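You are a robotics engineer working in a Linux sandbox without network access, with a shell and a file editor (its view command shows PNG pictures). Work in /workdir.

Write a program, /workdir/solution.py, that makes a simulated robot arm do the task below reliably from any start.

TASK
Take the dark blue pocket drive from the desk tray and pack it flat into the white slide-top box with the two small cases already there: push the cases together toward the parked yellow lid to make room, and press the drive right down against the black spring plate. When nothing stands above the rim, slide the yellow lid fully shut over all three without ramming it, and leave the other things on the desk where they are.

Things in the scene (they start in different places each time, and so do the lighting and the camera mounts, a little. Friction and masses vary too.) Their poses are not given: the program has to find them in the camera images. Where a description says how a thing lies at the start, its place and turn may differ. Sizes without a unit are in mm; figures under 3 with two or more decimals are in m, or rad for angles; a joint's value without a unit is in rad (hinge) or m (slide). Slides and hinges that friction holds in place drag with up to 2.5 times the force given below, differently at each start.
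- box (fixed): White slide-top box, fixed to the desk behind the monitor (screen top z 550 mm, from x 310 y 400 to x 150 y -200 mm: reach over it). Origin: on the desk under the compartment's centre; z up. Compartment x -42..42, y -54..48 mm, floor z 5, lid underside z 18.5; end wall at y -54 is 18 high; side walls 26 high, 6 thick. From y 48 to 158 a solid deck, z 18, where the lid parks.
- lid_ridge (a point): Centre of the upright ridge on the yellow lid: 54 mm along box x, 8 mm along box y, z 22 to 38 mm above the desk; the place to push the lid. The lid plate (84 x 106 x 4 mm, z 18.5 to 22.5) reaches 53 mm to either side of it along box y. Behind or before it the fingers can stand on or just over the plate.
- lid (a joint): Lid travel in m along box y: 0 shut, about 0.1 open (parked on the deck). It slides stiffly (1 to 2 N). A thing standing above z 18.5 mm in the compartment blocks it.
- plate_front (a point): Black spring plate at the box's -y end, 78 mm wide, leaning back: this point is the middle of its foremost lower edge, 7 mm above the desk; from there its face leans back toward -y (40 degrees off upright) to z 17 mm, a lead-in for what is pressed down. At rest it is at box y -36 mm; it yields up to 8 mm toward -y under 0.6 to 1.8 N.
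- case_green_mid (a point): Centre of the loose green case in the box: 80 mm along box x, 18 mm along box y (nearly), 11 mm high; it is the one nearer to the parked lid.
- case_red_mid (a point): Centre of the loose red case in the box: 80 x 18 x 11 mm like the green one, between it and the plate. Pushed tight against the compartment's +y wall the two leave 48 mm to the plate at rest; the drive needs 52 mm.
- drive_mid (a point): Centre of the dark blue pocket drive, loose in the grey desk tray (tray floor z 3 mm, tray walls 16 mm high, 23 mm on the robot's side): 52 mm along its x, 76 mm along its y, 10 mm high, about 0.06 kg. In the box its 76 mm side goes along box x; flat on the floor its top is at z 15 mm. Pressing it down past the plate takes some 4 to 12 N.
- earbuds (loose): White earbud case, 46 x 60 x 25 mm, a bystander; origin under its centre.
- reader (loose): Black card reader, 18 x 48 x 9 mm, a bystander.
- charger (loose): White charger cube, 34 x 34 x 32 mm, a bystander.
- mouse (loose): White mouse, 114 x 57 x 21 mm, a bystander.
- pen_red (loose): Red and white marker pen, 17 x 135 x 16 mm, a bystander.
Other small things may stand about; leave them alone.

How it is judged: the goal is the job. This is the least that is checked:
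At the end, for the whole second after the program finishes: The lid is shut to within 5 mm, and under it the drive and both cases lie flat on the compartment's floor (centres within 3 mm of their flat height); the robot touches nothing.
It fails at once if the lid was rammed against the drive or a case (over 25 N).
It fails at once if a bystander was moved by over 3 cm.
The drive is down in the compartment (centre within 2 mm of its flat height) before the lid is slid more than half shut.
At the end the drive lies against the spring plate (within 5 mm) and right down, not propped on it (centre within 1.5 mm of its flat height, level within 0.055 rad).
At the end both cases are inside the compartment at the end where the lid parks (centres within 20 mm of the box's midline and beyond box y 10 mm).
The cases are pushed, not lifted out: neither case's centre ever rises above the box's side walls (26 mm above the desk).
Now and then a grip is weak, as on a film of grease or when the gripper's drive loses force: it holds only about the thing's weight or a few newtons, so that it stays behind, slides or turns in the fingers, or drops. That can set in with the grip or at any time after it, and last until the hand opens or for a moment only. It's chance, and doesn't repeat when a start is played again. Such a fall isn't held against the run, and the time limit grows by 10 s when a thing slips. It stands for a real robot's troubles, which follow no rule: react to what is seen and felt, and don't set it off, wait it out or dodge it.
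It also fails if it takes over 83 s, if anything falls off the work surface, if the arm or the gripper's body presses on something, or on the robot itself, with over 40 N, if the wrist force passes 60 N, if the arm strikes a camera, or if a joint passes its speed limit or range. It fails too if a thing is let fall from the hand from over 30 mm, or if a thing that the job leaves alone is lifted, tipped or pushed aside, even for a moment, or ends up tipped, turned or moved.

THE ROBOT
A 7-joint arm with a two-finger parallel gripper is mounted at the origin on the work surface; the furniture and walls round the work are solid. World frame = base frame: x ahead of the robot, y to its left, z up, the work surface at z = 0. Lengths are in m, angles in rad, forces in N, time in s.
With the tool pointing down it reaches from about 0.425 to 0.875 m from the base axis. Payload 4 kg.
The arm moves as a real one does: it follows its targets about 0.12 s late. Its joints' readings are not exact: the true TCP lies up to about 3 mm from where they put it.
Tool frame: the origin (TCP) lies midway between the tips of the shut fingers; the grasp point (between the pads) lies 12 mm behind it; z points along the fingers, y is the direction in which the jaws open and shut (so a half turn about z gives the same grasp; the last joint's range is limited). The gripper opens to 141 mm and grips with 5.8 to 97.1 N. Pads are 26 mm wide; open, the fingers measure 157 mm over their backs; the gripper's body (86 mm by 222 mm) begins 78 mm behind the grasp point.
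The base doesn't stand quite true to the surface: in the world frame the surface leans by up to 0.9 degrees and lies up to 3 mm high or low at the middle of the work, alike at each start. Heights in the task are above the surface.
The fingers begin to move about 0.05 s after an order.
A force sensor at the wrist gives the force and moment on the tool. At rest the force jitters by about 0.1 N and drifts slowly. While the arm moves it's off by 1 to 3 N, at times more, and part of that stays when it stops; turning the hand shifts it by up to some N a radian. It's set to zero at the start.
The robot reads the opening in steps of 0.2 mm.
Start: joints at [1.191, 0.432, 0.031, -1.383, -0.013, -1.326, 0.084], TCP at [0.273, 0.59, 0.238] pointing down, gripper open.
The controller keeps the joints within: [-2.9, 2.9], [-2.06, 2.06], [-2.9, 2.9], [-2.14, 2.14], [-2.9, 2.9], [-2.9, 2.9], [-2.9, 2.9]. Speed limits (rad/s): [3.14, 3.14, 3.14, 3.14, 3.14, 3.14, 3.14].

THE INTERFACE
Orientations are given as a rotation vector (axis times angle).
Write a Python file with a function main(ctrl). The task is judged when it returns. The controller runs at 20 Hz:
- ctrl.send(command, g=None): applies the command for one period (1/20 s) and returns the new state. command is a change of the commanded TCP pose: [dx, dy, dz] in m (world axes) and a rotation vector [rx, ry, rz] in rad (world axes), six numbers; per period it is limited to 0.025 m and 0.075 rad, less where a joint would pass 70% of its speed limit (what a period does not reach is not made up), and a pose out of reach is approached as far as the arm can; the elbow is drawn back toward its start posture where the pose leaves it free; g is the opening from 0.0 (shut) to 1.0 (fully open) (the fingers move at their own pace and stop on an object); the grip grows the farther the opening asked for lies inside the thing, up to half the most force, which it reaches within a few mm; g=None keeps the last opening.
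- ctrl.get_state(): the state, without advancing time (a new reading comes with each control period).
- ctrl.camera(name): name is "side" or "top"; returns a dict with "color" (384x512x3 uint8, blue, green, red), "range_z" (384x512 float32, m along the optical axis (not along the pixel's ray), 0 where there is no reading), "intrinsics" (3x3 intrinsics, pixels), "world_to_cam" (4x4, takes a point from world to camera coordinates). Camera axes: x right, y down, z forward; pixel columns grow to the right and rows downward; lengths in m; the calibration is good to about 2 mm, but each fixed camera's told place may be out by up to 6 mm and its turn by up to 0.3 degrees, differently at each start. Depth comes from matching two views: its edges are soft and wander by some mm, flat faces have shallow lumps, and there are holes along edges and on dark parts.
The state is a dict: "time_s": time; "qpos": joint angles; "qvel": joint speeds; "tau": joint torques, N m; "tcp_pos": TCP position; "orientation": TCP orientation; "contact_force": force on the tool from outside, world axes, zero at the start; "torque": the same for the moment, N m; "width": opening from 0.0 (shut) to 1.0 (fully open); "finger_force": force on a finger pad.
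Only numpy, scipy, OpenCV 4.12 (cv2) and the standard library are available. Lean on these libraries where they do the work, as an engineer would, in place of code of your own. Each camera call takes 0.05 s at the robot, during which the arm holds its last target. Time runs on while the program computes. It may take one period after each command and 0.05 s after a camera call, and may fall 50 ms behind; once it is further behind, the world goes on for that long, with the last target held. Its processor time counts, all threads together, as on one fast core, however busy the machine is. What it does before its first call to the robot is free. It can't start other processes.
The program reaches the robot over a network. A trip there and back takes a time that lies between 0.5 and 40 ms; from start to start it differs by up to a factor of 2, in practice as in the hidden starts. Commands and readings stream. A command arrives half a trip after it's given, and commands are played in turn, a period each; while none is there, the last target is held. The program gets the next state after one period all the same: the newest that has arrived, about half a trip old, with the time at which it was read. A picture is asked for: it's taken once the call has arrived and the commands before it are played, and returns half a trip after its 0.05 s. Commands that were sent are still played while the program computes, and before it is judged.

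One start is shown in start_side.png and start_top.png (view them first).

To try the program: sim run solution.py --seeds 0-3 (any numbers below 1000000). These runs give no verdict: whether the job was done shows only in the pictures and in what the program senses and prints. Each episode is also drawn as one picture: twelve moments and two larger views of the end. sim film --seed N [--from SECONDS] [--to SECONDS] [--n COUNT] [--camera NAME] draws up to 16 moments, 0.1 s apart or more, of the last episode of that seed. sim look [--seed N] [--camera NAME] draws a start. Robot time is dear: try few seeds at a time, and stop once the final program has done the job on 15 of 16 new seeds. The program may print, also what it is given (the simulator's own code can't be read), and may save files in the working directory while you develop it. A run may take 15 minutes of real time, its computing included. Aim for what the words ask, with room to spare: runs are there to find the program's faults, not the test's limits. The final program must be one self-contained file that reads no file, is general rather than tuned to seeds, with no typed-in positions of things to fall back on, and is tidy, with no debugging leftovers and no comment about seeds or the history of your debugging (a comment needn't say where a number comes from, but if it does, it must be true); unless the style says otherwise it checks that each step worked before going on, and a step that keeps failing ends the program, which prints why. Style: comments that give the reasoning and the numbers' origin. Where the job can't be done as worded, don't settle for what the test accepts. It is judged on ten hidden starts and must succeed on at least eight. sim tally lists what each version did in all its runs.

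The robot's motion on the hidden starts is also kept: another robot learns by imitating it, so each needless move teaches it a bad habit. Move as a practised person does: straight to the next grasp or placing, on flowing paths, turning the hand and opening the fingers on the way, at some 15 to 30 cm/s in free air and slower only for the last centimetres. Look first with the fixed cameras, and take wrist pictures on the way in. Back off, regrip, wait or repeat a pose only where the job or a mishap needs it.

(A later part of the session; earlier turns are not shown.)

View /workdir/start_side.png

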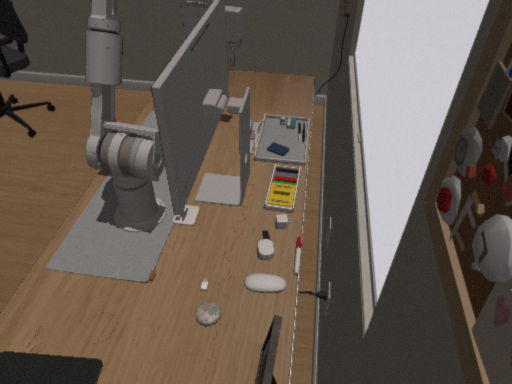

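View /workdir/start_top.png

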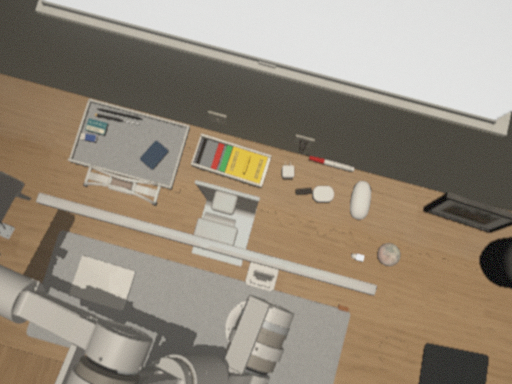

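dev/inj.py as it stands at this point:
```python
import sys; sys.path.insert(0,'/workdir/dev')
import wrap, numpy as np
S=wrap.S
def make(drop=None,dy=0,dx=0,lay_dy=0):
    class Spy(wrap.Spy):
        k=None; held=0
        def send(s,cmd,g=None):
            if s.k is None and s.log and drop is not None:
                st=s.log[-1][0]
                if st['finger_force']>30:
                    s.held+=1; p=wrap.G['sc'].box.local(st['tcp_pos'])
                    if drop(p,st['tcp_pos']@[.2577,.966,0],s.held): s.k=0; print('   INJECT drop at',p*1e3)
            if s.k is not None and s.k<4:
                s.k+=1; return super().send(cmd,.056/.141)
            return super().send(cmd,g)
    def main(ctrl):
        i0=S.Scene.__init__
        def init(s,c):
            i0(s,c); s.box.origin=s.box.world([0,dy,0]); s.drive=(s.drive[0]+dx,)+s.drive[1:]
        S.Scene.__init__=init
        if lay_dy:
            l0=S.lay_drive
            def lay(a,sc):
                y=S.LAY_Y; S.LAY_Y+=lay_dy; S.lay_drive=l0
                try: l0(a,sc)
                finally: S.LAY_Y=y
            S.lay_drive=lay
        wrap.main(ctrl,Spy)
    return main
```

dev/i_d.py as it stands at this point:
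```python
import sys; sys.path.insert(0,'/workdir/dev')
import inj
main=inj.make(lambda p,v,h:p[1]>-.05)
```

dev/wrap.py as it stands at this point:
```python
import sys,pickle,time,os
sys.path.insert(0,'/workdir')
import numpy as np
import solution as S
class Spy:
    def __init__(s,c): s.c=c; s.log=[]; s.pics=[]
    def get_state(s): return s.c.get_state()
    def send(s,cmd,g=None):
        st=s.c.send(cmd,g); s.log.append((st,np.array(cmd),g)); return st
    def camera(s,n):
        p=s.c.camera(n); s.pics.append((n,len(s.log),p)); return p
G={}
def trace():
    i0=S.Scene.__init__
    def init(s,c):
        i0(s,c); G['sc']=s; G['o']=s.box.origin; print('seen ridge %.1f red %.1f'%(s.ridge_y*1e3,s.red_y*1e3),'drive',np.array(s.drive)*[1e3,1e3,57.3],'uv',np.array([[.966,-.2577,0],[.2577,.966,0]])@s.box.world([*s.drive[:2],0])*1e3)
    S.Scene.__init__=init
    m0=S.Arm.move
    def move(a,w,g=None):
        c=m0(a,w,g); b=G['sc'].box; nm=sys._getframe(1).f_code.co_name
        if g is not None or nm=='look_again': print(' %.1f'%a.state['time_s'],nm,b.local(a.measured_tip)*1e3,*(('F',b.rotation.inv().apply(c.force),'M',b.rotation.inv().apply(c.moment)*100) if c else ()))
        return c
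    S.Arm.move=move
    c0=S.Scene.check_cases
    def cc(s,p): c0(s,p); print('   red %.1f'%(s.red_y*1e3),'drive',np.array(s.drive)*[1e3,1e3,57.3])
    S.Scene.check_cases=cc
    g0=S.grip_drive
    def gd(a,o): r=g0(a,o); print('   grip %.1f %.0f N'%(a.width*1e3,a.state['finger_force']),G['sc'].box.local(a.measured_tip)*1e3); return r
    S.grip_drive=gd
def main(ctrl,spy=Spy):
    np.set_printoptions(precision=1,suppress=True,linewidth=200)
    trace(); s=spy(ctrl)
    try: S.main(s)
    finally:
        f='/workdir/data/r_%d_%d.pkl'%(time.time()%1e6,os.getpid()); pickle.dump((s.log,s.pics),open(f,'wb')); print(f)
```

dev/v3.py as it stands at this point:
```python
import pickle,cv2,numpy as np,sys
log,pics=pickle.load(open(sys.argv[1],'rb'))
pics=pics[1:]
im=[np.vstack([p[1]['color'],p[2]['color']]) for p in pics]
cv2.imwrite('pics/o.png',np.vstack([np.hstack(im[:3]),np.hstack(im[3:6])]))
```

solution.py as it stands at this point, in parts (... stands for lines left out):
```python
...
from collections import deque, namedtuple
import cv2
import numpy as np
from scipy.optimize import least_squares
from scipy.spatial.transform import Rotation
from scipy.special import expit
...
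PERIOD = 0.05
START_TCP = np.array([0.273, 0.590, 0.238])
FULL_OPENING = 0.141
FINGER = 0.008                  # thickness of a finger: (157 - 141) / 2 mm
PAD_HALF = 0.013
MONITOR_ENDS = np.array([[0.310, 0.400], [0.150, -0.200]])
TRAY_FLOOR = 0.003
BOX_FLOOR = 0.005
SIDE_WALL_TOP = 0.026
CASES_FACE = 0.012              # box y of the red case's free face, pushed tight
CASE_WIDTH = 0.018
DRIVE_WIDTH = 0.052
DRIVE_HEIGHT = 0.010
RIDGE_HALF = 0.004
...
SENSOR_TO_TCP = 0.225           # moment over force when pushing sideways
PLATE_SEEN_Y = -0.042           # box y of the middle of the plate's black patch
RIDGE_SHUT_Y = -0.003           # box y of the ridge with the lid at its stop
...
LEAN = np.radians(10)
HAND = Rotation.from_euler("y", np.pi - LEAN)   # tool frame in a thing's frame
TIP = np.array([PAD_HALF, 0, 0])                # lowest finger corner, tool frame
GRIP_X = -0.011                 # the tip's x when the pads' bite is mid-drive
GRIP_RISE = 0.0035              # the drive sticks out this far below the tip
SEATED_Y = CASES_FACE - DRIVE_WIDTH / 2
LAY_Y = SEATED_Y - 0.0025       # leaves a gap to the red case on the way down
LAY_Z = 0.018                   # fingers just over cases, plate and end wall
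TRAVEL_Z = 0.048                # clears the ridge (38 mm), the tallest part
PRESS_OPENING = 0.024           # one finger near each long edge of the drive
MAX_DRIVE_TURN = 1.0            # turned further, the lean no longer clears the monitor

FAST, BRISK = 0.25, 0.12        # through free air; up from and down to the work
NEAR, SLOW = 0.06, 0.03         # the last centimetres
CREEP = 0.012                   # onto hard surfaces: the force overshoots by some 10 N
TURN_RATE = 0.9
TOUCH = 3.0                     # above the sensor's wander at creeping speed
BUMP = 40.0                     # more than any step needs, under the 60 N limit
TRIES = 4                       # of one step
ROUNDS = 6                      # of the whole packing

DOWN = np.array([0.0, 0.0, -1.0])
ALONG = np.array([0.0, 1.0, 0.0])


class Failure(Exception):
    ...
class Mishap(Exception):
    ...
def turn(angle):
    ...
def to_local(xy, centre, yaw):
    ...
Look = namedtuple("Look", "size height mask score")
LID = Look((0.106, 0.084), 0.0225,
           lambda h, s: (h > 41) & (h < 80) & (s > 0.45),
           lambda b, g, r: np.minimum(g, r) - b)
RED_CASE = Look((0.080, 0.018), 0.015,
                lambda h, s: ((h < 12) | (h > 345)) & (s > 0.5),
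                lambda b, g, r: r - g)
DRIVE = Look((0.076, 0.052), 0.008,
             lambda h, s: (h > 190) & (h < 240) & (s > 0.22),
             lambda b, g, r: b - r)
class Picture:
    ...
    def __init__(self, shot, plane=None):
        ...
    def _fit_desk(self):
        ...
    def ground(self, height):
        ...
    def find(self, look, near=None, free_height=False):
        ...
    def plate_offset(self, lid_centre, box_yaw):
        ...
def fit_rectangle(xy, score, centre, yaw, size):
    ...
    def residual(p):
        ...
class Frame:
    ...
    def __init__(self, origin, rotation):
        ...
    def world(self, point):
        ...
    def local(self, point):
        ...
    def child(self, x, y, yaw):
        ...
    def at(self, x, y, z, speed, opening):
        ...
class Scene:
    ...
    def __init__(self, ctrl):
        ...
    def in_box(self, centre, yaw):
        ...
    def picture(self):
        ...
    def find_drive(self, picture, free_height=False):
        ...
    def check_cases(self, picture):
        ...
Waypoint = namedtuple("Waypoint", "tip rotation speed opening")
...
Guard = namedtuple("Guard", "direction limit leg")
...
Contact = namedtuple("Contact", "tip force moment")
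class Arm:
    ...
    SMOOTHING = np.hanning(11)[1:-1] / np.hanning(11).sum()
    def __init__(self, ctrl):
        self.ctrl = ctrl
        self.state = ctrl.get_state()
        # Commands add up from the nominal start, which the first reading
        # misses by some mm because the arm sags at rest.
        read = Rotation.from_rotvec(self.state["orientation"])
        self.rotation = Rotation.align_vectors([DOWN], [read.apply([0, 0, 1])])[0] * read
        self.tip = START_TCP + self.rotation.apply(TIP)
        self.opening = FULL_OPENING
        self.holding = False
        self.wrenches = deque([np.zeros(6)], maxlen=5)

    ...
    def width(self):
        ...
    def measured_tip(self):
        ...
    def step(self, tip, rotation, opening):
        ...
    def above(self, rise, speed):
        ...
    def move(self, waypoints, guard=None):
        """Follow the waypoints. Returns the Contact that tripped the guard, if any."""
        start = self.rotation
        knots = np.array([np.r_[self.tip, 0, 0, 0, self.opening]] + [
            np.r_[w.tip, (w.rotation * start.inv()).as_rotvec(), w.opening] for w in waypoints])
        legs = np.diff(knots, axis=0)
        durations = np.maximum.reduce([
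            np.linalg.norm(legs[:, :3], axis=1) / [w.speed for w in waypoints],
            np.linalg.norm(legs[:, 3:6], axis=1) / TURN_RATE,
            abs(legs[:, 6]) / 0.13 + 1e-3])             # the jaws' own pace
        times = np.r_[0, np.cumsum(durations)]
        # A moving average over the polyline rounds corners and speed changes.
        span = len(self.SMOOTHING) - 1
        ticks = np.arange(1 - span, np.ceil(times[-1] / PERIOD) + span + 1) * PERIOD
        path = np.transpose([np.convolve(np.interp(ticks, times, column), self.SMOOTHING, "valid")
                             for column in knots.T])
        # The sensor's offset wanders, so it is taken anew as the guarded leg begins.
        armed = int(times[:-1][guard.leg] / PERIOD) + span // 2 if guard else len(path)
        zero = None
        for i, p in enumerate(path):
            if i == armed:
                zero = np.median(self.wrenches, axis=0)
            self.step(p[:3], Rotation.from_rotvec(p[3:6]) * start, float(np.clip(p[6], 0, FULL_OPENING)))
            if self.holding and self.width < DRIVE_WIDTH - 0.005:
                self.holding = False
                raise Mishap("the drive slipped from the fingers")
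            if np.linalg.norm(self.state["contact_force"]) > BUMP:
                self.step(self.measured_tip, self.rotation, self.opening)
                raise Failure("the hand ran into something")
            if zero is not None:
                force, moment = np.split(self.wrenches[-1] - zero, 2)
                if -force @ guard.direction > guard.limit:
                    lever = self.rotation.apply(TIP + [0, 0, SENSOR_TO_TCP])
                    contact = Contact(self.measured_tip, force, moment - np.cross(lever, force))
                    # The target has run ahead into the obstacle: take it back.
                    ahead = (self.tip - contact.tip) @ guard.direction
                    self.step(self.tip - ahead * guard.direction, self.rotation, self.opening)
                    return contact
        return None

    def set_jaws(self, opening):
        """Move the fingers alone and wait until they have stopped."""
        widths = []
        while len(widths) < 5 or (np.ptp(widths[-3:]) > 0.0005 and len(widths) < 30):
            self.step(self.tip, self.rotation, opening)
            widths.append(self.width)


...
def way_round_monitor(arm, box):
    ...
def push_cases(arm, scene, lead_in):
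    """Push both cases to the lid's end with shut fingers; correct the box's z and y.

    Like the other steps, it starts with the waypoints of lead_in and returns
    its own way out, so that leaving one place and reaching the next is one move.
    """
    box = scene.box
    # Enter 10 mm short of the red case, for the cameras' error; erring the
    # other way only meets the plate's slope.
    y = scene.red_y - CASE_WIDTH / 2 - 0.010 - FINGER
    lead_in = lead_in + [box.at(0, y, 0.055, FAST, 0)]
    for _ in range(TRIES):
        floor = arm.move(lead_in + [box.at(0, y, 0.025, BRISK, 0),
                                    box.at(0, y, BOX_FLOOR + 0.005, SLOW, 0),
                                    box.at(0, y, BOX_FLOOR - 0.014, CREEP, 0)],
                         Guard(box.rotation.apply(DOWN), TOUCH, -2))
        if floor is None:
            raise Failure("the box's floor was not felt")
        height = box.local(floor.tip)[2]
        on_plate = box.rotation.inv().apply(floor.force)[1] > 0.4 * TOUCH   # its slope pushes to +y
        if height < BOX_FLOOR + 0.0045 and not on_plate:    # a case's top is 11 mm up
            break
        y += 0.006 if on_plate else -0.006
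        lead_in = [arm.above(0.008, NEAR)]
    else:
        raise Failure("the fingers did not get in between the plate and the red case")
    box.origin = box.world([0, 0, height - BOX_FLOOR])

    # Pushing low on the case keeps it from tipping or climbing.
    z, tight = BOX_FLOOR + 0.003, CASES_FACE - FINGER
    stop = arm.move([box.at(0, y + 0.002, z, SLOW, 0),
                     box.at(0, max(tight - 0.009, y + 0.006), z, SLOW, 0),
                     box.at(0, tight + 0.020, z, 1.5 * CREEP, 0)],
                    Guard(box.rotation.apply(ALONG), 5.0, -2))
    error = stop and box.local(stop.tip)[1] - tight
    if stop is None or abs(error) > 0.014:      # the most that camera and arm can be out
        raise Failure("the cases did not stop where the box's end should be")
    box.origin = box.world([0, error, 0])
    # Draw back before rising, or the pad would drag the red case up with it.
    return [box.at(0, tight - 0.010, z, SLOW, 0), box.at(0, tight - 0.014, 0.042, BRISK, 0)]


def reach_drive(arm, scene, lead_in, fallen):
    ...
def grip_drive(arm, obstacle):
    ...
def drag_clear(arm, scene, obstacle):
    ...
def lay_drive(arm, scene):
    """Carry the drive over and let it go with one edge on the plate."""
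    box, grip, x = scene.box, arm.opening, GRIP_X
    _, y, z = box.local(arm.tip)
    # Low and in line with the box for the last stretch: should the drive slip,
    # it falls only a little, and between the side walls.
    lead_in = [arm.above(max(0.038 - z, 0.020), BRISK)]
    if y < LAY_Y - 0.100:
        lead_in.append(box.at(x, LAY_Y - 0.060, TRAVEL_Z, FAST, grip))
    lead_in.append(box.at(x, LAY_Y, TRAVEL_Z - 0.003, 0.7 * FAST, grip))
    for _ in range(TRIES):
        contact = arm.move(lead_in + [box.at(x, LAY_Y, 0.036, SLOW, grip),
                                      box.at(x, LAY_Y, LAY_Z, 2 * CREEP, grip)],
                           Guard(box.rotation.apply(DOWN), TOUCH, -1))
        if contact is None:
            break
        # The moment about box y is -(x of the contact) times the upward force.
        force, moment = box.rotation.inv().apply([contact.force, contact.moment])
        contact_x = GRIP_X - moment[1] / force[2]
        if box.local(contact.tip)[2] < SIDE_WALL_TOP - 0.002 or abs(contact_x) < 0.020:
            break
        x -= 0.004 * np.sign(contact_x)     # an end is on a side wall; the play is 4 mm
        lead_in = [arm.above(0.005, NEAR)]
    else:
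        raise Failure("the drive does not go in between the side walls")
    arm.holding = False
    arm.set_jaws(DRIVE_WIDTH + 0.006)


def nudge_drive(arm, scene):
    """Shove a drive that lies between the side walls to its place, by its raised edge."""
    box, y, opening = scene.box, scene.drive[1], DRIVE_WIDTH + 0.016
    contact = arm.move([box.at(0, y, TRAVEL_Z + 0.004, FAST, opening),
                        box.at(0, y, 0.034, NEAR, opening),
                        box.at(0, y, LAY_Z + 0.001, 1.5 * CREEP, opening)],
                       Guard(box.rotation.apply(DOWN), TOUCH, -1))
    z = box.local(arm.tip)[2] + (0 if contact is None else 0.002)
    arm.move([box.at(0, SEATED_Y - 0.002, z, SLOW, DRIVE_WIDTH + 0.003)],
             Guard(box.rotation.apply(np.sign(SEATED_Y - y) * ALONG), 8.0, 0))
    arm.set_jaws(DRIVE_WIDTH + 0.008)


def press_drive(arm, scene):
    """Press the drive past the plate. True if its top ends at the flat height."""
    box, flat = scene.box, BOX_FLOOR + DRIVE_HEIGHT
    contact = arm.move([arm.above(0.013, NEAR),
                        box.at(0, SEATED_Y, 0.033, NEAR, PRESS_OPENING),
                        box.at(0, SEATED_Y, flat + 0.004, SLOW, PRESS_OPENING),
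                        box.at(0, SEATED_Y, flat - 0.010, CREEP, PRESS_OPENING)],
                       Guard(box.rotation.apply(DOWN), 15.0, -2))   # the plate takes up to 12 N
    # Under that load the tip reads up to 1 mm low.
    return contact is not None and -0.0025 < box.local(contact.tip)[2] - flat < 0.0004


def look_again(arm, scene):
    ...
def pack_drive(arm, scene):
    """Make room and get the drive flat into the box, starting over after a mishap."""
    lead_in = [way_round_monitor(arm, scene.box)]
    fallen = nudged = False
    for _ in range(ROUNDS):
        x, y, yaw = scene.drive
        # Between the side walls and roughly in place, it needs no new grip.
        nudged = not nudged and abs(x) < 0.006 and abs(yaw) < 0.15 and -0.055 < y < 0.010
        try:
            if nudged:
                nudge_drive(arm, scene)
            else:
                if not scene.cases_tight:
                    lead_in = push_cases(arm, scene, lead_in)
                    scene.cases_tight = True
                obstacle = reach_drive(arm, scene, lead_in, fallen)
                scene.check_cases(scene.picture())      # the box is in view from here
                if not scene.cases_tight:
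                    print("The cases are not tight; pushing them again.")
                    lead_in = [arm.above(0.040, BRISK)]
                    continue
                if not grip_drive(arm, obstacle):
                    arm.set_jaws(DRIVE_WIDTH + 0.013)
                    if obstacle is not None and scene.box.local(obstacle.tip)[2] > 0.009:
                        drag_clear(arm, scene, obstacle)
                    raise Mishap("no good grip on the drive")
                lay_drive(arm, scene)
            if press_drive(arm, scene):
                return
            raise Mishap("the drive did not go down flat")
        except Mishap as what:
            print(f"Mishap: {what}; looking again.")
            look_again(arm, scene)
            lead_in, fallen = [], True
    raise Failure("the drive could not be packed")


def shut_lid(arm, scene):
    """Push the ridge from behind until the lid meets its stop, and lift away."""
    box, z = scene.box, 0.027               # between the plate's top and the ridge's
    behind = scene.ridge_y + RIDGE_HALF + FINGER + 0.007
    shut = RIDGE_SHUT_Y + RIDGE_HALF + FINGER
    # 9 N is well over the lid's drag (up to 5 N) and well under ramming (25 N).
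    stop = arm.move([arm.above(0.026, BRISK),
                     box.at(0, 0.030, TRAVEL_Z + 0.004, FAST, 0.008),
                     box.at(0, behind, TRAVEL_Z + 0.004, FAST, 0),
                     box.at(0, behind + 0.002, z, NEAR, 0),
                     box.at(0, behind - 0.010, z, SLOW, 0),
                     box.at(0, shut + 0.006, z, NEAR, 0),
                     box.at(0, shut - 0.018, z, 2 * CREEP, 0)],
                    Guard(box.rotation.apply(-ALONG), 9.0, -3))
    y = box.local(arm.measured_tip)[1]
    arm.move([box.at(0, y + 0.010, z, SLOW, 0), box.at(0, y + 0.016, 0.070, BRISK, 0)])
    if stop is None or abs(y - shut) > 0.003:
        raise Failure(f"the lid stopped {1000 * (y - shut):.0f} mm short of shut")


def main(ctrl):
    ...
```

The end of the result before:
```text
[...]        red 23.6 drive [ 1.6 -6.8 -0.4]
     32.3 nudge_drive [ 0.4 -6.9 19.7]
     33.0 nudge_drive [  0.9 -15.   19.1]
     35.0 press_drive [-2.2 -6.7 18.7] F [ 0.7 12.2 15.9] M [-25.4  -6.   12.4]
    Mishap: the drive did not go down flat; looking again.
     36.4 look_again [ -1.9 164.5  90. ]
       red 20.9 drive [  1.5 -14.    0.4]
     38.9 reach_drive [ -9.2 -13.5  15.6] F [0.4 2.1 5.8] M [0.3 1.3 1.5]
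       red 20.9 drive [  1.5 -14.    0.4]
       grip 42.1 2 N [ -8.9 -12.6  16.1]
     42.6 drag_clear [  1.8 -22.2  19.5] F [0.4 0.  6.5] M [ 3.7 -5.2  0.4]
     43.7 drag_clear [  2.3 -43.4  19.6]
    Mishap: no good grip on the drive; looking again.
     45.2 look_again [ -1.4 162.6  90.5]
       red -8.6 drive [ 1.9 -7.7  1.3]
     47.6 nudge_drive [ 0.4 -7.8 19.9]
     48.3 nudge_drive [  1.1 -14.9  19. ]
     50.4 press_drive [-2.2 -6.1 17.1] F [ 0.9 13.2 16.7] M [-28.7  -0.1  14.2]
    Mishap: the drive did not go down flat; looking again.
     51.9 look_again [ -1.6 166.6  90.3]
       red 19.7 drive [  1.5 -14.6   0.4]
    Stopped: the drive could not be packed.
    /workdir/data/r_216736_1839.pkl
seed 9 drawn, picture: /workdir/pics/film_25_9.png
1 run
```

```bash
cd /workdir; python3 - <<'E'
s=open('solution.py').read()
old=s[s.index("            if zero is not None:\n"):s.index("    def set_jaws")]
new='''            if zero is not None and (zero - self.state["contact_force"]) @ guard.direction > guard.limit:
                return self._stop_at_contact(guard.direction)
        return None

    def _stop_at_contact(self, direction):
        # Judged against the readings just before, so that drift cancels.
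        force, moment = np.split(self.wrenches[-1] - np.median(list(self.wrenches)[:5], axis=0), 2)
        lever = self.rotation.apply(TIP + [0, 0, SENSOR_TO_TCP])
        contact = Contact(self.measured_tip, force, moment - np.cross(lever, force))
        # The target has run ahead into the obstacle: take it back.
        ahead = (self.tip - contact.tip) @ direction
        self.step(self.tip - ahead * direction, self.rotation, self.opening)
        return contact

'''
s=s.replace(old,new)
s=s.replace("zero = np.median(self.wrenches, axis=0)","zero = np.median(list(self.wrenches)[-5:], axis=0)[:3]")
s=s.replace("deque([np.zeros(6)], maxlen=5)","deque([np.zeros(6)], maxlen=9)")
old=s[s.index("def nudge_drive"):s.index("def press_drive")]
new='''def nudge_drive(arm, scene):
    """Shove a drive that lies between the side walls to its place, by its raised edge."""
    box, y = scene.box, scene.drive[1]
    wide, narrow = DRIVE_WIDTH + 0.016, DRIVE_WIDTH + 0.002
    # An edge caught on the red case must go well past it, against the spring,
    # and then down before it is let go; else the spring pushes it back on.
    goal = SEATED_Y - (0.0045 if y > LAY_Y + 0.001 else 0.001)
    down = Guard(box.rotation.apply(DOWN), TOUCH, -1)
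    contact = arm.move([box.at(0, y, TRAVEL_Z + 0.004, FAST, wide),
                        box.at(0, y, 0.034, NEAR, wide),
                        box.at(0, y, 0.022, SLOW, wide)], down)
    z = box.local(arm.tip)[2] + (0 if contact is None else 0.002)
    arm.move([box.at(0, goal, z, SLOW, narrow)],
             Guard(box.rotation.apply(np.sign(goal - y) * ALONG), 8.0, 0))
    arm.move([box.at(0, goal, LAY_Z - 0.001, CREEP, narrow)], down)
    arm.move([box.at(0, SEATED_Y, LAY_Z + 0.003, SLOW, wide)])


'''
s=s.replace(old,new)
s=s.replace('''    contact = arm.move([arm.above(0.013, NEAR),
                        box.at(0, SEATED_Y, 0.033, NEAR, PRESS_OPENING),''','''    # The fingers close in only once they are over the drive's raised edge.
    contact = arm.move([arm.above(0.017, NEAR),
                        box.at(0, SEATED_Y, 0.033, NEAR, PRESS_OPENING),''')
s=s.replace("abs(x) < 0.006 and","abs(x) < 0.004 and")
s=s.replace("if obstacle is not None and scene.box.local(obstacle.tip)[2] > 0.009:","""on_wall = obstacle is not None and scene.box.local(obstacle.tip)[2] > 0.009
                    if on_wall and y < -0.060:          # outside the box""")
open('solution.py','w').write(s)
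E
mk(){ printf "import sys; sys.path.insert(0,'/workdir/dev')\nimport inj\nmain=inj.make($2)\n" > dev/i_$1.py; }
mk e "dx=.007,dy=.016"; mk g "dx=-.007,dy=-.014"
mk h "lambda p,v,h:p[1]>-.085"; mk i "lambda p,v,h:v<.375"
for x in e:7 f:9 g:1 h:6 i:4; do echo "== $x"; sim run dev/i_${x%:*}.py --seeds ${x#*:} | grep -v drawn; done
```

```text
== e:7
seed 7: ran (8.52 s, 0.11 s of it while the program computed)
  peaks (forces smoothed over 0.04 s; joint_speed as a share of its limit): {'wrist_N': 21.63, 'joint_speed': 0.17}
  printed:
    seen ridge 91.3 red 3.8 drive [  46.6 -263.4    0.9] uv [393.1 409. ]
     4.2 push_cases [  0.3 -23.4  14.1] F [0.6 0.2 8.3] M [-6.8  0.9 -0.4]
     6.0 push_cases [  0.3 -29.1   3.4] F [-0.4 -0.5 15.1] M [ 3.8 -5.7 -0.6]
     7.2 push_cases [  1.9 -11.3   8.6] F [ 1.6 -8.7  0.1] M [-4.5 -8.2 -8.6]
    Stopped: the cases did not stop where the box's end should be.
    /workdir/data/r_216823_1874.pkl
1 run
== f:9
seed 9: ran (27.74 s, 0.09 s of it while the program computed)
  peaks (forces smoothed over 0.04 s; joint_speed as a share of its limit): {'wrist_N': 22.3, 'joint_speed': 0.17}
  printed:
    seen ridge 94.9 red 5.2 drive [  -6.8 -201.7   -6.7] uv [431.8 423.8]
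     4.5 push_cases [  0.4 -21.8   4.3] F [ 0.3 -0.1  3.4] M [-0.2  3.  -1. ]
     6.4 push_cases [1.5 6.6 8.6] F [ 1.1 -6.  -0. ] M [-12.6   4.3  -4.2]
     8.9 reach_drive [ -17.6 -200.4    7.4]
       red 20.2 drive [  -6.8 -201.7   -6.7]
       grip 51.1 49 N [ -17.2 -200.4    6.6]
     12.0 lay_drive [-10.8  -9.3  19.7] F [0.1 0.2 6.1] M [  9.1 -10.7   2. ]
     13.8 press_drive [ -0.2 -14.1  22.7] F [-1.2 -0.4 16.3] M [ 29.2 -14.    1.6]
    Mishap: the drive did not go down flat; looking again.
     15.2 look_again [ -1.3 167.9  90.5]
       red 21.2 drive [ -0.6 -13.6  -0.4]
     17.1 nudge_drive [ -0.4 -12.4  23.3]
     17.7 nudge_drive [  1.7 -16.9  21.6]
     18.6 nudge_drive [ -0.6 -19.   18.1]
     21.3 press_drive [  0.4 -14.   14. ] F [-0.1 -1.1 16.7] M [ 0.2 -2.6 -1. ]
     25.3 shut_lid [ 1.2  8.8 27.5] F [0.8 6.3 1.6] M [ 2.4 -5.  10.2]
    Done: the drive is packed and the lid is shut.
    /workdir/data/r_216866_1889.pkl
1 run
== g:1
seed 1: ran (8.22 s, 0.1 s of it while the program computed)
  peaks (forces smoothed over 0.04 s; joint_speed as a share of its limit): {'wrist_N': 23.18, 'joint_speed': 0.17}
  printed:
    seen ridge 91.5 red 7.2 drive [ -35.9 -226.   -40.9] uv [431.1 456.2]
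     3.8 push_cases [  0.5 -20.5  14.7] F [ 0.  -0.3  3. ] M [ 6.5 -0.4  0.9]
     4.9 push_cases [ -1.4 -27.1  13.3] F [-0.1 -0.8 14.1] M [-2.2 -5.5  0.8]
     5.9 push_cases [ -1.2 -33.4  16.3] F [-0.  -0.4 13.8] M [-12.9  -7.9  -0.5]
     6.9 push_cases [ -1.5 -39.6  15.5] F [ 0.5 -0.9 12.3] M [ 5.3 -1.8  0.5]
    Stopped: the fingers did not get in between the plate and the red case.
    /workdir/data/r_216883_1909.pkl
1 run
== h:6
seed 6: ran (25.14 s, 0.07 s of it while the program computed)
  peaks (forces smoothed over 0.04 s; joint_speed as a share of its limit): {'wrist_N': 20.39, 'joint_speed': 0.22}
  printed:
    seen ridge 96.5 red 1.8 drive [  22.9 -244.8  -15.1] uv [408.1 468.4]
     4.9 push_cases [  0.4 -25.2  -0.4] F [0.8 0.  7. ] M [2.2 0.2 0.3]
     6.5 push_cases [1.8 0.4 8.7] F [ 1.3 -6.3 -0.2] M [-11.4  -8.6  -7.5]
     9.2 reach_drive [  12.4 -241.8    7.5]
       red 19.7 drive [  22.9 -244.8  -15.1]
       grip 51.2 49 N [  12.9 -241.8    6.4]
       INJECT drop at [  3.1 -76.6  50.8]
    Mishap: the drive slipped from the fingers; looking again.
     12.7 look_again [ -0.2 166.6  89.3]
       red 19.6 drive [ -1.8 -20.9  -0.2]
     14.7 nudge_drive [ -0.5 -20.   23.1]
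     15.3 nudge_drive [  1.6 -16.3  21. ]
     16.1 nudge_drive [ -0.1 -15.3  18.9]
     18.7 press_drive [  0.6 -13.6  14.1] F [ 0.1 -0.1 14.1] M [-1.3 -3.7 -0.2]
     22.7 shut_lid [ 0.3  8.8 27.5] F [1.6 6.4 2.7] M [10.4 -0.9  7. ]
    Done: the drive is packed and the lid is shut.
    /workdir/data/r_216918_1924.pkl
1 run
== i:4
seed 4: ran (60.91 s, 0.19 s of it while the program computed)
  peaks (forces smoothed over 0.04 s; joint_speed as a share of its limit): {'wrist_N': 20.64, 'joint_speed': 0.17}
  printed:
    seen ridge 93.8 red 8.0 drive [  55.  -282.    24.7] uv [400.9 502.9]
     4.5 push_cases [  0.4 -19.    3.5] F [ 0.7 -0.1  5.3] M [ 8.  -2.7  0.8]
     5.9 push_cases [ 1.9 -0.1  8.7] F [ 1.2 -6.2 -0.1] M [-14.8  -2.1  -4.9]
     8.8 reach_drive [  44.  -285.9    7.4]
       red 19.9 drive [  55.  -282.    24.7]
       grip 51.1 49 N [  45.3 -286.5    7.1]
       INJECT drop at [  21.2 -151.2   48.2]
    Mishap: the drive slipped from the fingers; looking again.
     12.2 look_again [ -0.6 167.1  90. ]
       red 19.9 drive [  7.9 -86.5   0.6]
     14.9 reach_drive [ -2.8 -86.5  15.5] F [0.7 0.6 6.9] M [-11.9  -3.5   0.1]
       red 20.3 drive [  7.9 -86.5   0.6]
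       grip 42.1 6 N [ -3.2 -76.5  15.8]
     19.1 drag_clear [  8.2 -78.4   9.3] F [0.1 0.3 4.6] M [-2.5 -6.   0.4]
     20.3 drag_clear [  9.9 -70.1   9.2]
    Mishap: no good grip on the drive; looking again.
     21.9 look_again [ -0.9 151.7  90.2]
       red 19.5 drive [  8.8 -81.4  -0.5]
     24.5 reach_drive [ -1.9 -81.2  16. ] F [0.4 0.4 8.4] M [-0.2 -0.7 -0.7]
       red 22.5 drive [  8.8 -81.4  -0.5]
       grip 42.1 2 N [ -1.9 -76.6  16.6]
     28.7 drag_clear [  9.1 -73.1   9.3] F [0.6 0.2 4.8] M [0.2 8.7 0.8]
     29.8 drag_clear [ 10.9 -66.1   9.2] F [ 1.  -2.5  0.1] M [-3.2 -1.9 -1. ]
    Mishap: no good grip on the drive; looking again.
     31.4 look_again [ -1.1 141.7  90.6]
       red 22.5 drive [  9.1 -81.3  -0.7]
     34.0 reach_drive [ -1.6 -81.1  16. ] F [0.6 0.3 7.5] M [ 0.7  0.6 -0.8]
       red 22.5 drive [  9.1 -81.3  -0.7]
       grip 42.1 1 N [ -1.7 -76.5  16.6]
     38.2 drag_clear [  9.4 -89.3   9.3] F [0.5 0.3 5. ] M [-4.1  4.6 -1.1]
     39.3 drag_clear [  8.7 -95.6   9.1] F [1.4 8.3 7.4] M [10.8 -3.6  4.5]
    Mishap: no good grip on the drive; looking again.
     40.9 look_again [ -0.9 111.8  90.6]
       red 22.5 drive [  7.8 -92.9   6.4]
     43.3 reach_drive [ -2.9 -94.1  17.5] F [-0.1 -0.4  6.4] M [ 40.6 -20.2  -5.3]
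       red 19.7 drive [  7.8 -92.9   6.4]
       grip 42.1 0 N [  0.8 -96.4  17.8]
     47.5 drag_clear [   9.3 -101.     9.3] F [0.3 0.2 4.9] M [-1.1 -2.5 -0.2]
     48.7 drag_clear [   9.4 -106.2    9.2] F [0.4 2.  1.3] M [-1.  -0.2  1.4]
    Mishap: no good grip on the drive; looking again.
     50.3 look_again [  0.2 100.8  89.9]
       red 19.7 drive [  7.8 -93.2   6.4]
     52.7 reach_drive [ -3.  -94.1  17.5] F [-0.4  0.7  6.5] M [ 27.8  -6.3 -11. ]
       red 19.7 drive [  7.8 -93.2   6.4]
       grip 42.1 0 N [  1.8 -98.4  17.8]
     56.9 drag_clear [   9.4 -101.4    9.3] F [0.4 0.1 4.5] M [-3.1  0.3 -0.6]
     57.8 drag_clear [   9.4 -102.4    9.2] F [0.8 9.6 6.8] M [18.2  2.5  5.1]
    Mishap: no good grip on the drive; looking again.
     59.4 look_again [  0.1 105.1  89.9]
       red 19.7 drive [  7.6 -93.4   6.4]
    Stopped: the drive could not be packed.
    /workdir/data/r_216998_1944.pkl
1 run
```

```bash
cd /workdir; python3 - <<'E'
s=open('solution.py').read()
old=s[s.index("    y = scene.red_y - CASE_WIDTH / 2 - 0.010"):s.index("    else:\n        raise Failure(\"the fingers did not get in")]
new='''    entry = scene.red_y - CASE_WIDTH / 2 - 0.010 - FINGER
    lead_in = lead_in + [box.at(0, entry, 0.055, FAST, 0)]
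    # The tops of case and plate feel alike, so a miss is followed up both ways.
    for y in (entry, entry + 0.008, entry - 0.008):
        floor = arm.move(lead_in + [box.at(0, y, 0.025, BRISK, 0),
                                    box.at(0, y, BOX_FLOOR + 0.005, SLOW, 0),
                                    box.at(0, y, BOX_FLOOR - 0.014, CREEP, 0)],
                         Guard(box.rotation.apply(DOWN), TOUCH, -2))
        if floor is None:
            raise Failure("the box's floor was not felt")
        height = box.local(floor.tip)[2]
        _, sideways, upward = box.rotation.inv().apply(floor.force)
        # A case's top is 11 mm up; the plate's slope pushes toward +y.
        if height < BOX_FLOOR + 0.0045 and sideways < 0.4 * upward:
            break
        lead_in = [arm.above(0.012, NEAR)]
'''
s=s.replace(old,new)
s=s.replace("abs(error) > 0.014:      # the most that camera and arm can be out","abs(error) > 0.018:      # more than camera and arm can be out")
s=s.replace('''        # The sensor's offset wanders, so it is taken anew as the guarded leg begins.
''','')
old=s[s.index("            if i == armed:"):s.index("            self.step(p[:3]")]
new='''            # The sensor's offset wanders, so it is taken anew as the guarded leg
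            # begins, and again if the last contact had not yet eased off by then.
            recent = np.median(list(self.wrenches)[-5:], axis=0)[:3]
            if i == armed or (i > armed and (recent - zero) @ guard.direction > 1.5):
                zero = recent
'''
s=s.replace(old,new)
s=s.replace("ROUNDS = 6 ","ROUNDS = 5 ").replace("TRIES = 4                       # of one step","TRIES = 4                       # at laying the drive in")
s=s.replace('raise Failure("the drive could not be packed")','raise Failure(f"the drive is still not packed after {ROUNDS} rounds")')
open('solution.py','w').write(s)
E
for x in e:7 g:1; do echo "== $x"; sim run dev/i_${x%:*}.py --seeds ${x#*:} | grep -v drawn; done
```

```text
== e:7
seed 7: ran (24.2 s, 0.1 s of it while the program computed)
  peaks (forces smoothed over 0.04 s; joint_speed as a share of its limit): {'wrist_N': 24.25, 'joint_speed': 0.17}
  printed:
    seen ridge 91.3 red 3.8 drive [  46.6 -263.4    0.9] uv [393.1 409. ]
     4.2 push_cases [  0.3 -23.4  14.1] F [0.5 0.3 8.3] M [-6.3 -1.9 -2.2]
     5.3 push_cases [ -0.2 -15.   14.2] F [ 0.3  0.2 10.1] M [-4.4 -1.6 -2.1]
     7.1 push_cases [  0.3 -31.2   3.5] F [0.9 0.3 7.1] M [-3.8  4.9 -0.2]
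     8.4 push_cases [  1.9 -11.4   8.6] F [ 1.  -6.1 -0.8] M [-22.4  -4.7 -10.7]
     11.2 reach_drive [  35.5 -263.3    7.5]
       red 20.0 drive [  46.6 -263.4    0.9]
       grip 51.2 49 N [  36.2 -263.4    6.5]
     14.1 lay_drive [-10.7 -16.2  27.5] F [1.3 0.  6.8] M [ 4.2 16.4  1.1]
     15.5 lay_drive [ -6.5 -16.5  19.2]
     17.9 press_drive [  0.5 -13.6  14.1] F [-0.4 -0.5 16.8] M [ 4.2 -8.2 -1. ]
     21.8 shut_lid [ 0.7  8.7 27.6] F [-0.7  8.5 -0.1] M [-1.1  1.1 12.2]
    Done: the drive is packed and the lid is shut.
    /workdir/data/r_217097_1981.pkl
1 run
== g:1
seed 1: ran (9.15 s, 0.08 s of it while the program computed)
  peaks (forces smoothed over 0.04 s; joint_speed as a share of its limit): {'wrist_N': 17.75, 'joint_speed': 0.17}
  printed:
    seen ridge 91.5 red 7.2 drive [ -35.9 -226.   -40.9] uv [431.1 456.2]
     3.8 push_cases [  0.6 -20.6  14.3] F [ 0.6 -0.5 10.8] M [-6.5 -1.5  2.1]
     5.5 push_cases [  0.3 -11.5   4. ] F [0.4 0.9 4.5] M [-3.8  5.1 -0.2]
     7.8 push_cases [ 1.3 20.4  8.5]
    Stopped: the cases did not stop where the box's end should be.
    /workdir/data/r_217114_2001.pkl
1 run
```

```bash
cd /workdir; python3 - <<'E'
s=open('solution.py').read()
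s=s.replace("box.at(0, tight + 0.020, z, 1.5 * CREEP, 0)","box.at(0, tight + 0.026, z, 1.5 * CREEP, 0)")
s=s.replace("abs(error) > 0.018:","abs(error) > 0.020:")
old=s[s.index("        if box.local(contact.tip)[2] < SIDE_WALL_TOP - 0.002 or"):s.index("        lead_in = [arm.above(0.005, NEAR)]")]
new='''        height, at_an_end = box.local(contact.tip)[2], abs(contact_x) > 0.020
        if height < SIDE_WALL_TOP + (-0.002 if at_an_end else 0.002):
            break                           # resting on the plate, low enough to let go
        if at_an_end:                       # on a side wall; the play is 4 mm each way
            x -= 0.004 * np.sign(contact_x)
'''
s=s.replace(old,new)
old=s[s.index("    # 9 N is well over"):s.index("def main")]
new='''    lead_in = [arm.above(0.026, BRISK),
               box.at(0, 0.030, TRAVEL_Z + 0.004, FAST, 0.008),
               box.at(0, behind, TRAVEL_Z + 0.004, FAST, 0),
               box.at(0, behind + 0.002, z, NEAR, 0)]
    for speed in (NEAR, SLOW):
        # 10 N is well over the lid's drag (up to 5 N) and well under ramming (25 N).
        stop = arm.move(lead_in + [box.at(0, behind - 0.010, z, SLOW, 0),
                                   box.at(0, shut + 0.006, z, speed, 0),
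                                   box.at(0, shut - 0.018, z, 2 * CREEP, 0)],
                        Guard(box.rotation.apply(-ALONG), 10.0, -3))
        y = box.local(arm.measured_tip)[1]
        is_shut = stop is not None and abs(y - shut) < 0.003
        behind = y + 0.010
        lead_in = [box.at(0, behind, z, SLOW, 0)]
        if is_shut:
            break
    arm.move(lead_in + [box.at(0, behind + 0.006, 0.070, BRISK, 0)])
    if not is_shut:
        raise Failure(f"the lid stopped {1000 * (y - shut):.0f} mm short of shut")


'''
s=s.replace(old,new)
open('solution.py','w').write(s)
E
mkdir -p looks; time (for i in $(seq 100 159); do sim look --seed $i --camera top >/dev/null && mv pics/look_$i*.png looks/$i.png; done); ls looks | wc -l
cat > dev/looks.py <<'E'
import sys; sys.path.insert(0,'.')
import solution as S,pickle,glob,cv2,numpy as np
np.set_printoptions(precision=1,suppress=True,linewidth=200)
d=pickle.load(open('data/g2_881.pkl','rb')); c=d['top'][0]; pl=S.Picture(c).plane
ims=[]
for f in sorted(glob.glob('looks/*.png')):
    im=cv2.imread(f); sh=dict(c,color=im,range_z=np.zeros_like(c['range_z'])); P=S.Picture(sh,pl)
    lid=P.find(S.LID); red=lid and P.find(S.RED_CASE,near=(lid[0],.14)); dr=P.find(S.DRIVE)
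    if not(lid and red and dr): print(f,'MISS',lid,red,dr); continue
    yaw=lid[1]+np.sign(S.to_local(red[0],*lid)[0])*np.pi/2; off=P.plate_offset(lid[0],yaw)
    def hs(o,h):
        m=np.linalg.norm(P.ground(h)-o[0],axis=2)<(.006 if o is red else .018); return np.median(P.hsv[m],0)*[1,100,100]
    M=np.array([[.966,-.2577],[.2577,.966]])
    print(f,'ridge %.1f red %.1f'%((-.042-off)*1e3,(S.to_local(red[0],lid[0],yaw)[1]-.042-off)*1e3),'lid',M@lid[0]*1e3,'%.0f'%((np.degrees(yaw)+15+90)%180-90),'drive',M@dr[0]*1e3,'%.0f'%((np.degrees(dr[1])+15+90)%180-90),hs(lid,.022),hs(dr,.01),hs(red,.015))
    ims.append(im[70:220,60:340])
cv2.imwrite('pics/o.png',np.vstack([np.hstack(ims[i:i+6]) for i in range(0,len(ims)//6*6,6)]))
E
python3 dev/looks.py
```

View /workdir/pics/o.png

```text
0
mv: cannot stat 'pics/look_100*.png': No such file or directory
mv: cannot stat 'pics/look_101*.png': No such file or directory
mv: cannot stat 'pics/look_102*.png': No such file or directory
mv: cannot stat 'pics/look_103*.png': No such file or directory
mv: cannot stat 'pics/look_104*.png': No such file or directory
mv: cannot stat 'pics/look_105*.png': No such file or directory
mv: cannot stat 'pics/look_106*.png': No such file or directory
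mv: cannot stat 'pics/look_107*.png': No such file or directory
mv: cannot stat 'pics/look_108*.png': No such file or directory
mv: cannot stat 'pics/look_109*.png': No such file or directory
mv: cannot stat 'pics/look_110*.png': No such file or directory
mv: cannot stat 'pics/look_111*.png': No such file or directory
mv: cannot stat 'pics/look_112*.png': No such file or directory
mv: cannot stat 'pics/look_113*.png': No such file or directory
mv: cannot stat 'pics/look_114*.png': No such file or directory
mv: cannot stat 'pics/look_115*.png': No such file or directory
mv: cannot stat 'pics/look_116*.png': No such file or directory
mv: cannot stat 'pics/look_117*.png': No such file or directory
mv: cannot stat 'pics/look_118*.png': No such file or directory
mv: cannot stat 'pics/look_119*.png': No such file or directory
mv: cannot stat 'pics/look_120*.png': No such file or directory
mv: cannot stat 'pics/look_121*.png': No such file or directory
mv: cannot stat 'pics/look_122*.png': No such file or directory
mv: cannot stat 'pics/look_123*.png': No such file or directory
mv: cannot stat 'pics/look_124*.png': No such file or directory
mv: cannot stat 'pics/look_125*.png': No such file or directory
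mv: cannot stat 'pics/look_126*.png': No such file or directory
mv: cannot stat 'pics/look_127*.png': No such file or directory
mv: cannot stat 'pics/look_128*.png': No such file or directory
mv: cannot stat 'pics/look_129*.png': No such file or directory
mv: cannot stat 'pics/look_130*.png': No such file or directory
mv: cannot stat 'pics/look_131*.png': No such file or directory
mv: cannot stat 'pics/look_132*.png': No such file or directory
mv: cannot stat 'pics/look_133*.png': No such file or directory
mv: cannot stat 'pics/look_134*.png': No such file or directory
mv: cannot stat 'pics/look_135*.png': No such file or directory
mv: cannot stat 'pics/look_136*.png': No such file or directory
mv: cannot stat 'pics/look_137*.png': No such file or directory
mv: cannot stat 'pics/look_138*.png': No such file or directory
mv: cannot stat 'pics/look_139*.png': No such file or directory
mv: cannot stat 'pics/look_140*.png': No such file or directory
mv: cannot stat 'pics/look_141*.png': No such file or directory
mv: cannot stat 'pics/look_142*.png': No such file or directory
mv: cannot stat 'pics/look_143*.png': No such file or directory
mv: cannot stat 'pics/look_144*.png': No such file or directory
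mv: cannot stat 'pics/look_145*.png': No such file or directory
mv: cannot stat 'pics/look_146*.png': No such file or directory
mv: cannot stat 'pics/look_147*.png': No such file or directory
mv: cannot stat 'pics/look_148*.png': No such file or directory
mv: cannot stat 'pics/look_149*.png': No such file or directory
mv: cannot stat 'pics/look_150*.png': No such file or directory
mv: cannot stat 'pics/look_151*.png': No such file or directory
mv: cannot stat 'pics/look_152*.png': No such file or directory
mv: cannot stat 'pics/look_153*.png': No such file or directory
mv: cannot stat 'pics/look_154*.png': No such file or directory
mv: cannot stat 'pics/look_155*.png': No such file or directory
mv: cannot stat 'pics/look_156*.png': No such file or directory
mv: cannot stat 'pics/look_157*.png': No such file or directory
mv: cannot stat 'pics/look_158*.png': No such file or directory
mv: cannot stat 'pics/look_159*.png': No such file or directory

real	2m30.157s
user	0m2.085s
sys	0m0.557s
Traceback (most recent call last):
  File "/workdir/dev/looks.py", line 16, in <module>
    cv2.imwrite('pics/o.png',np.vstack([np.hstack(ims[i:i+6]) for i in range(0,len(ims)//6*6,6)]))
                             ~~~~~~~~~^^^^^^^^^^^^^^^^^^^^^^^^^^^^^^^^^^^^^^^^^^^^^^^^^^^^^^^^^^^
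ValueError: need at least one array to concatenate
```

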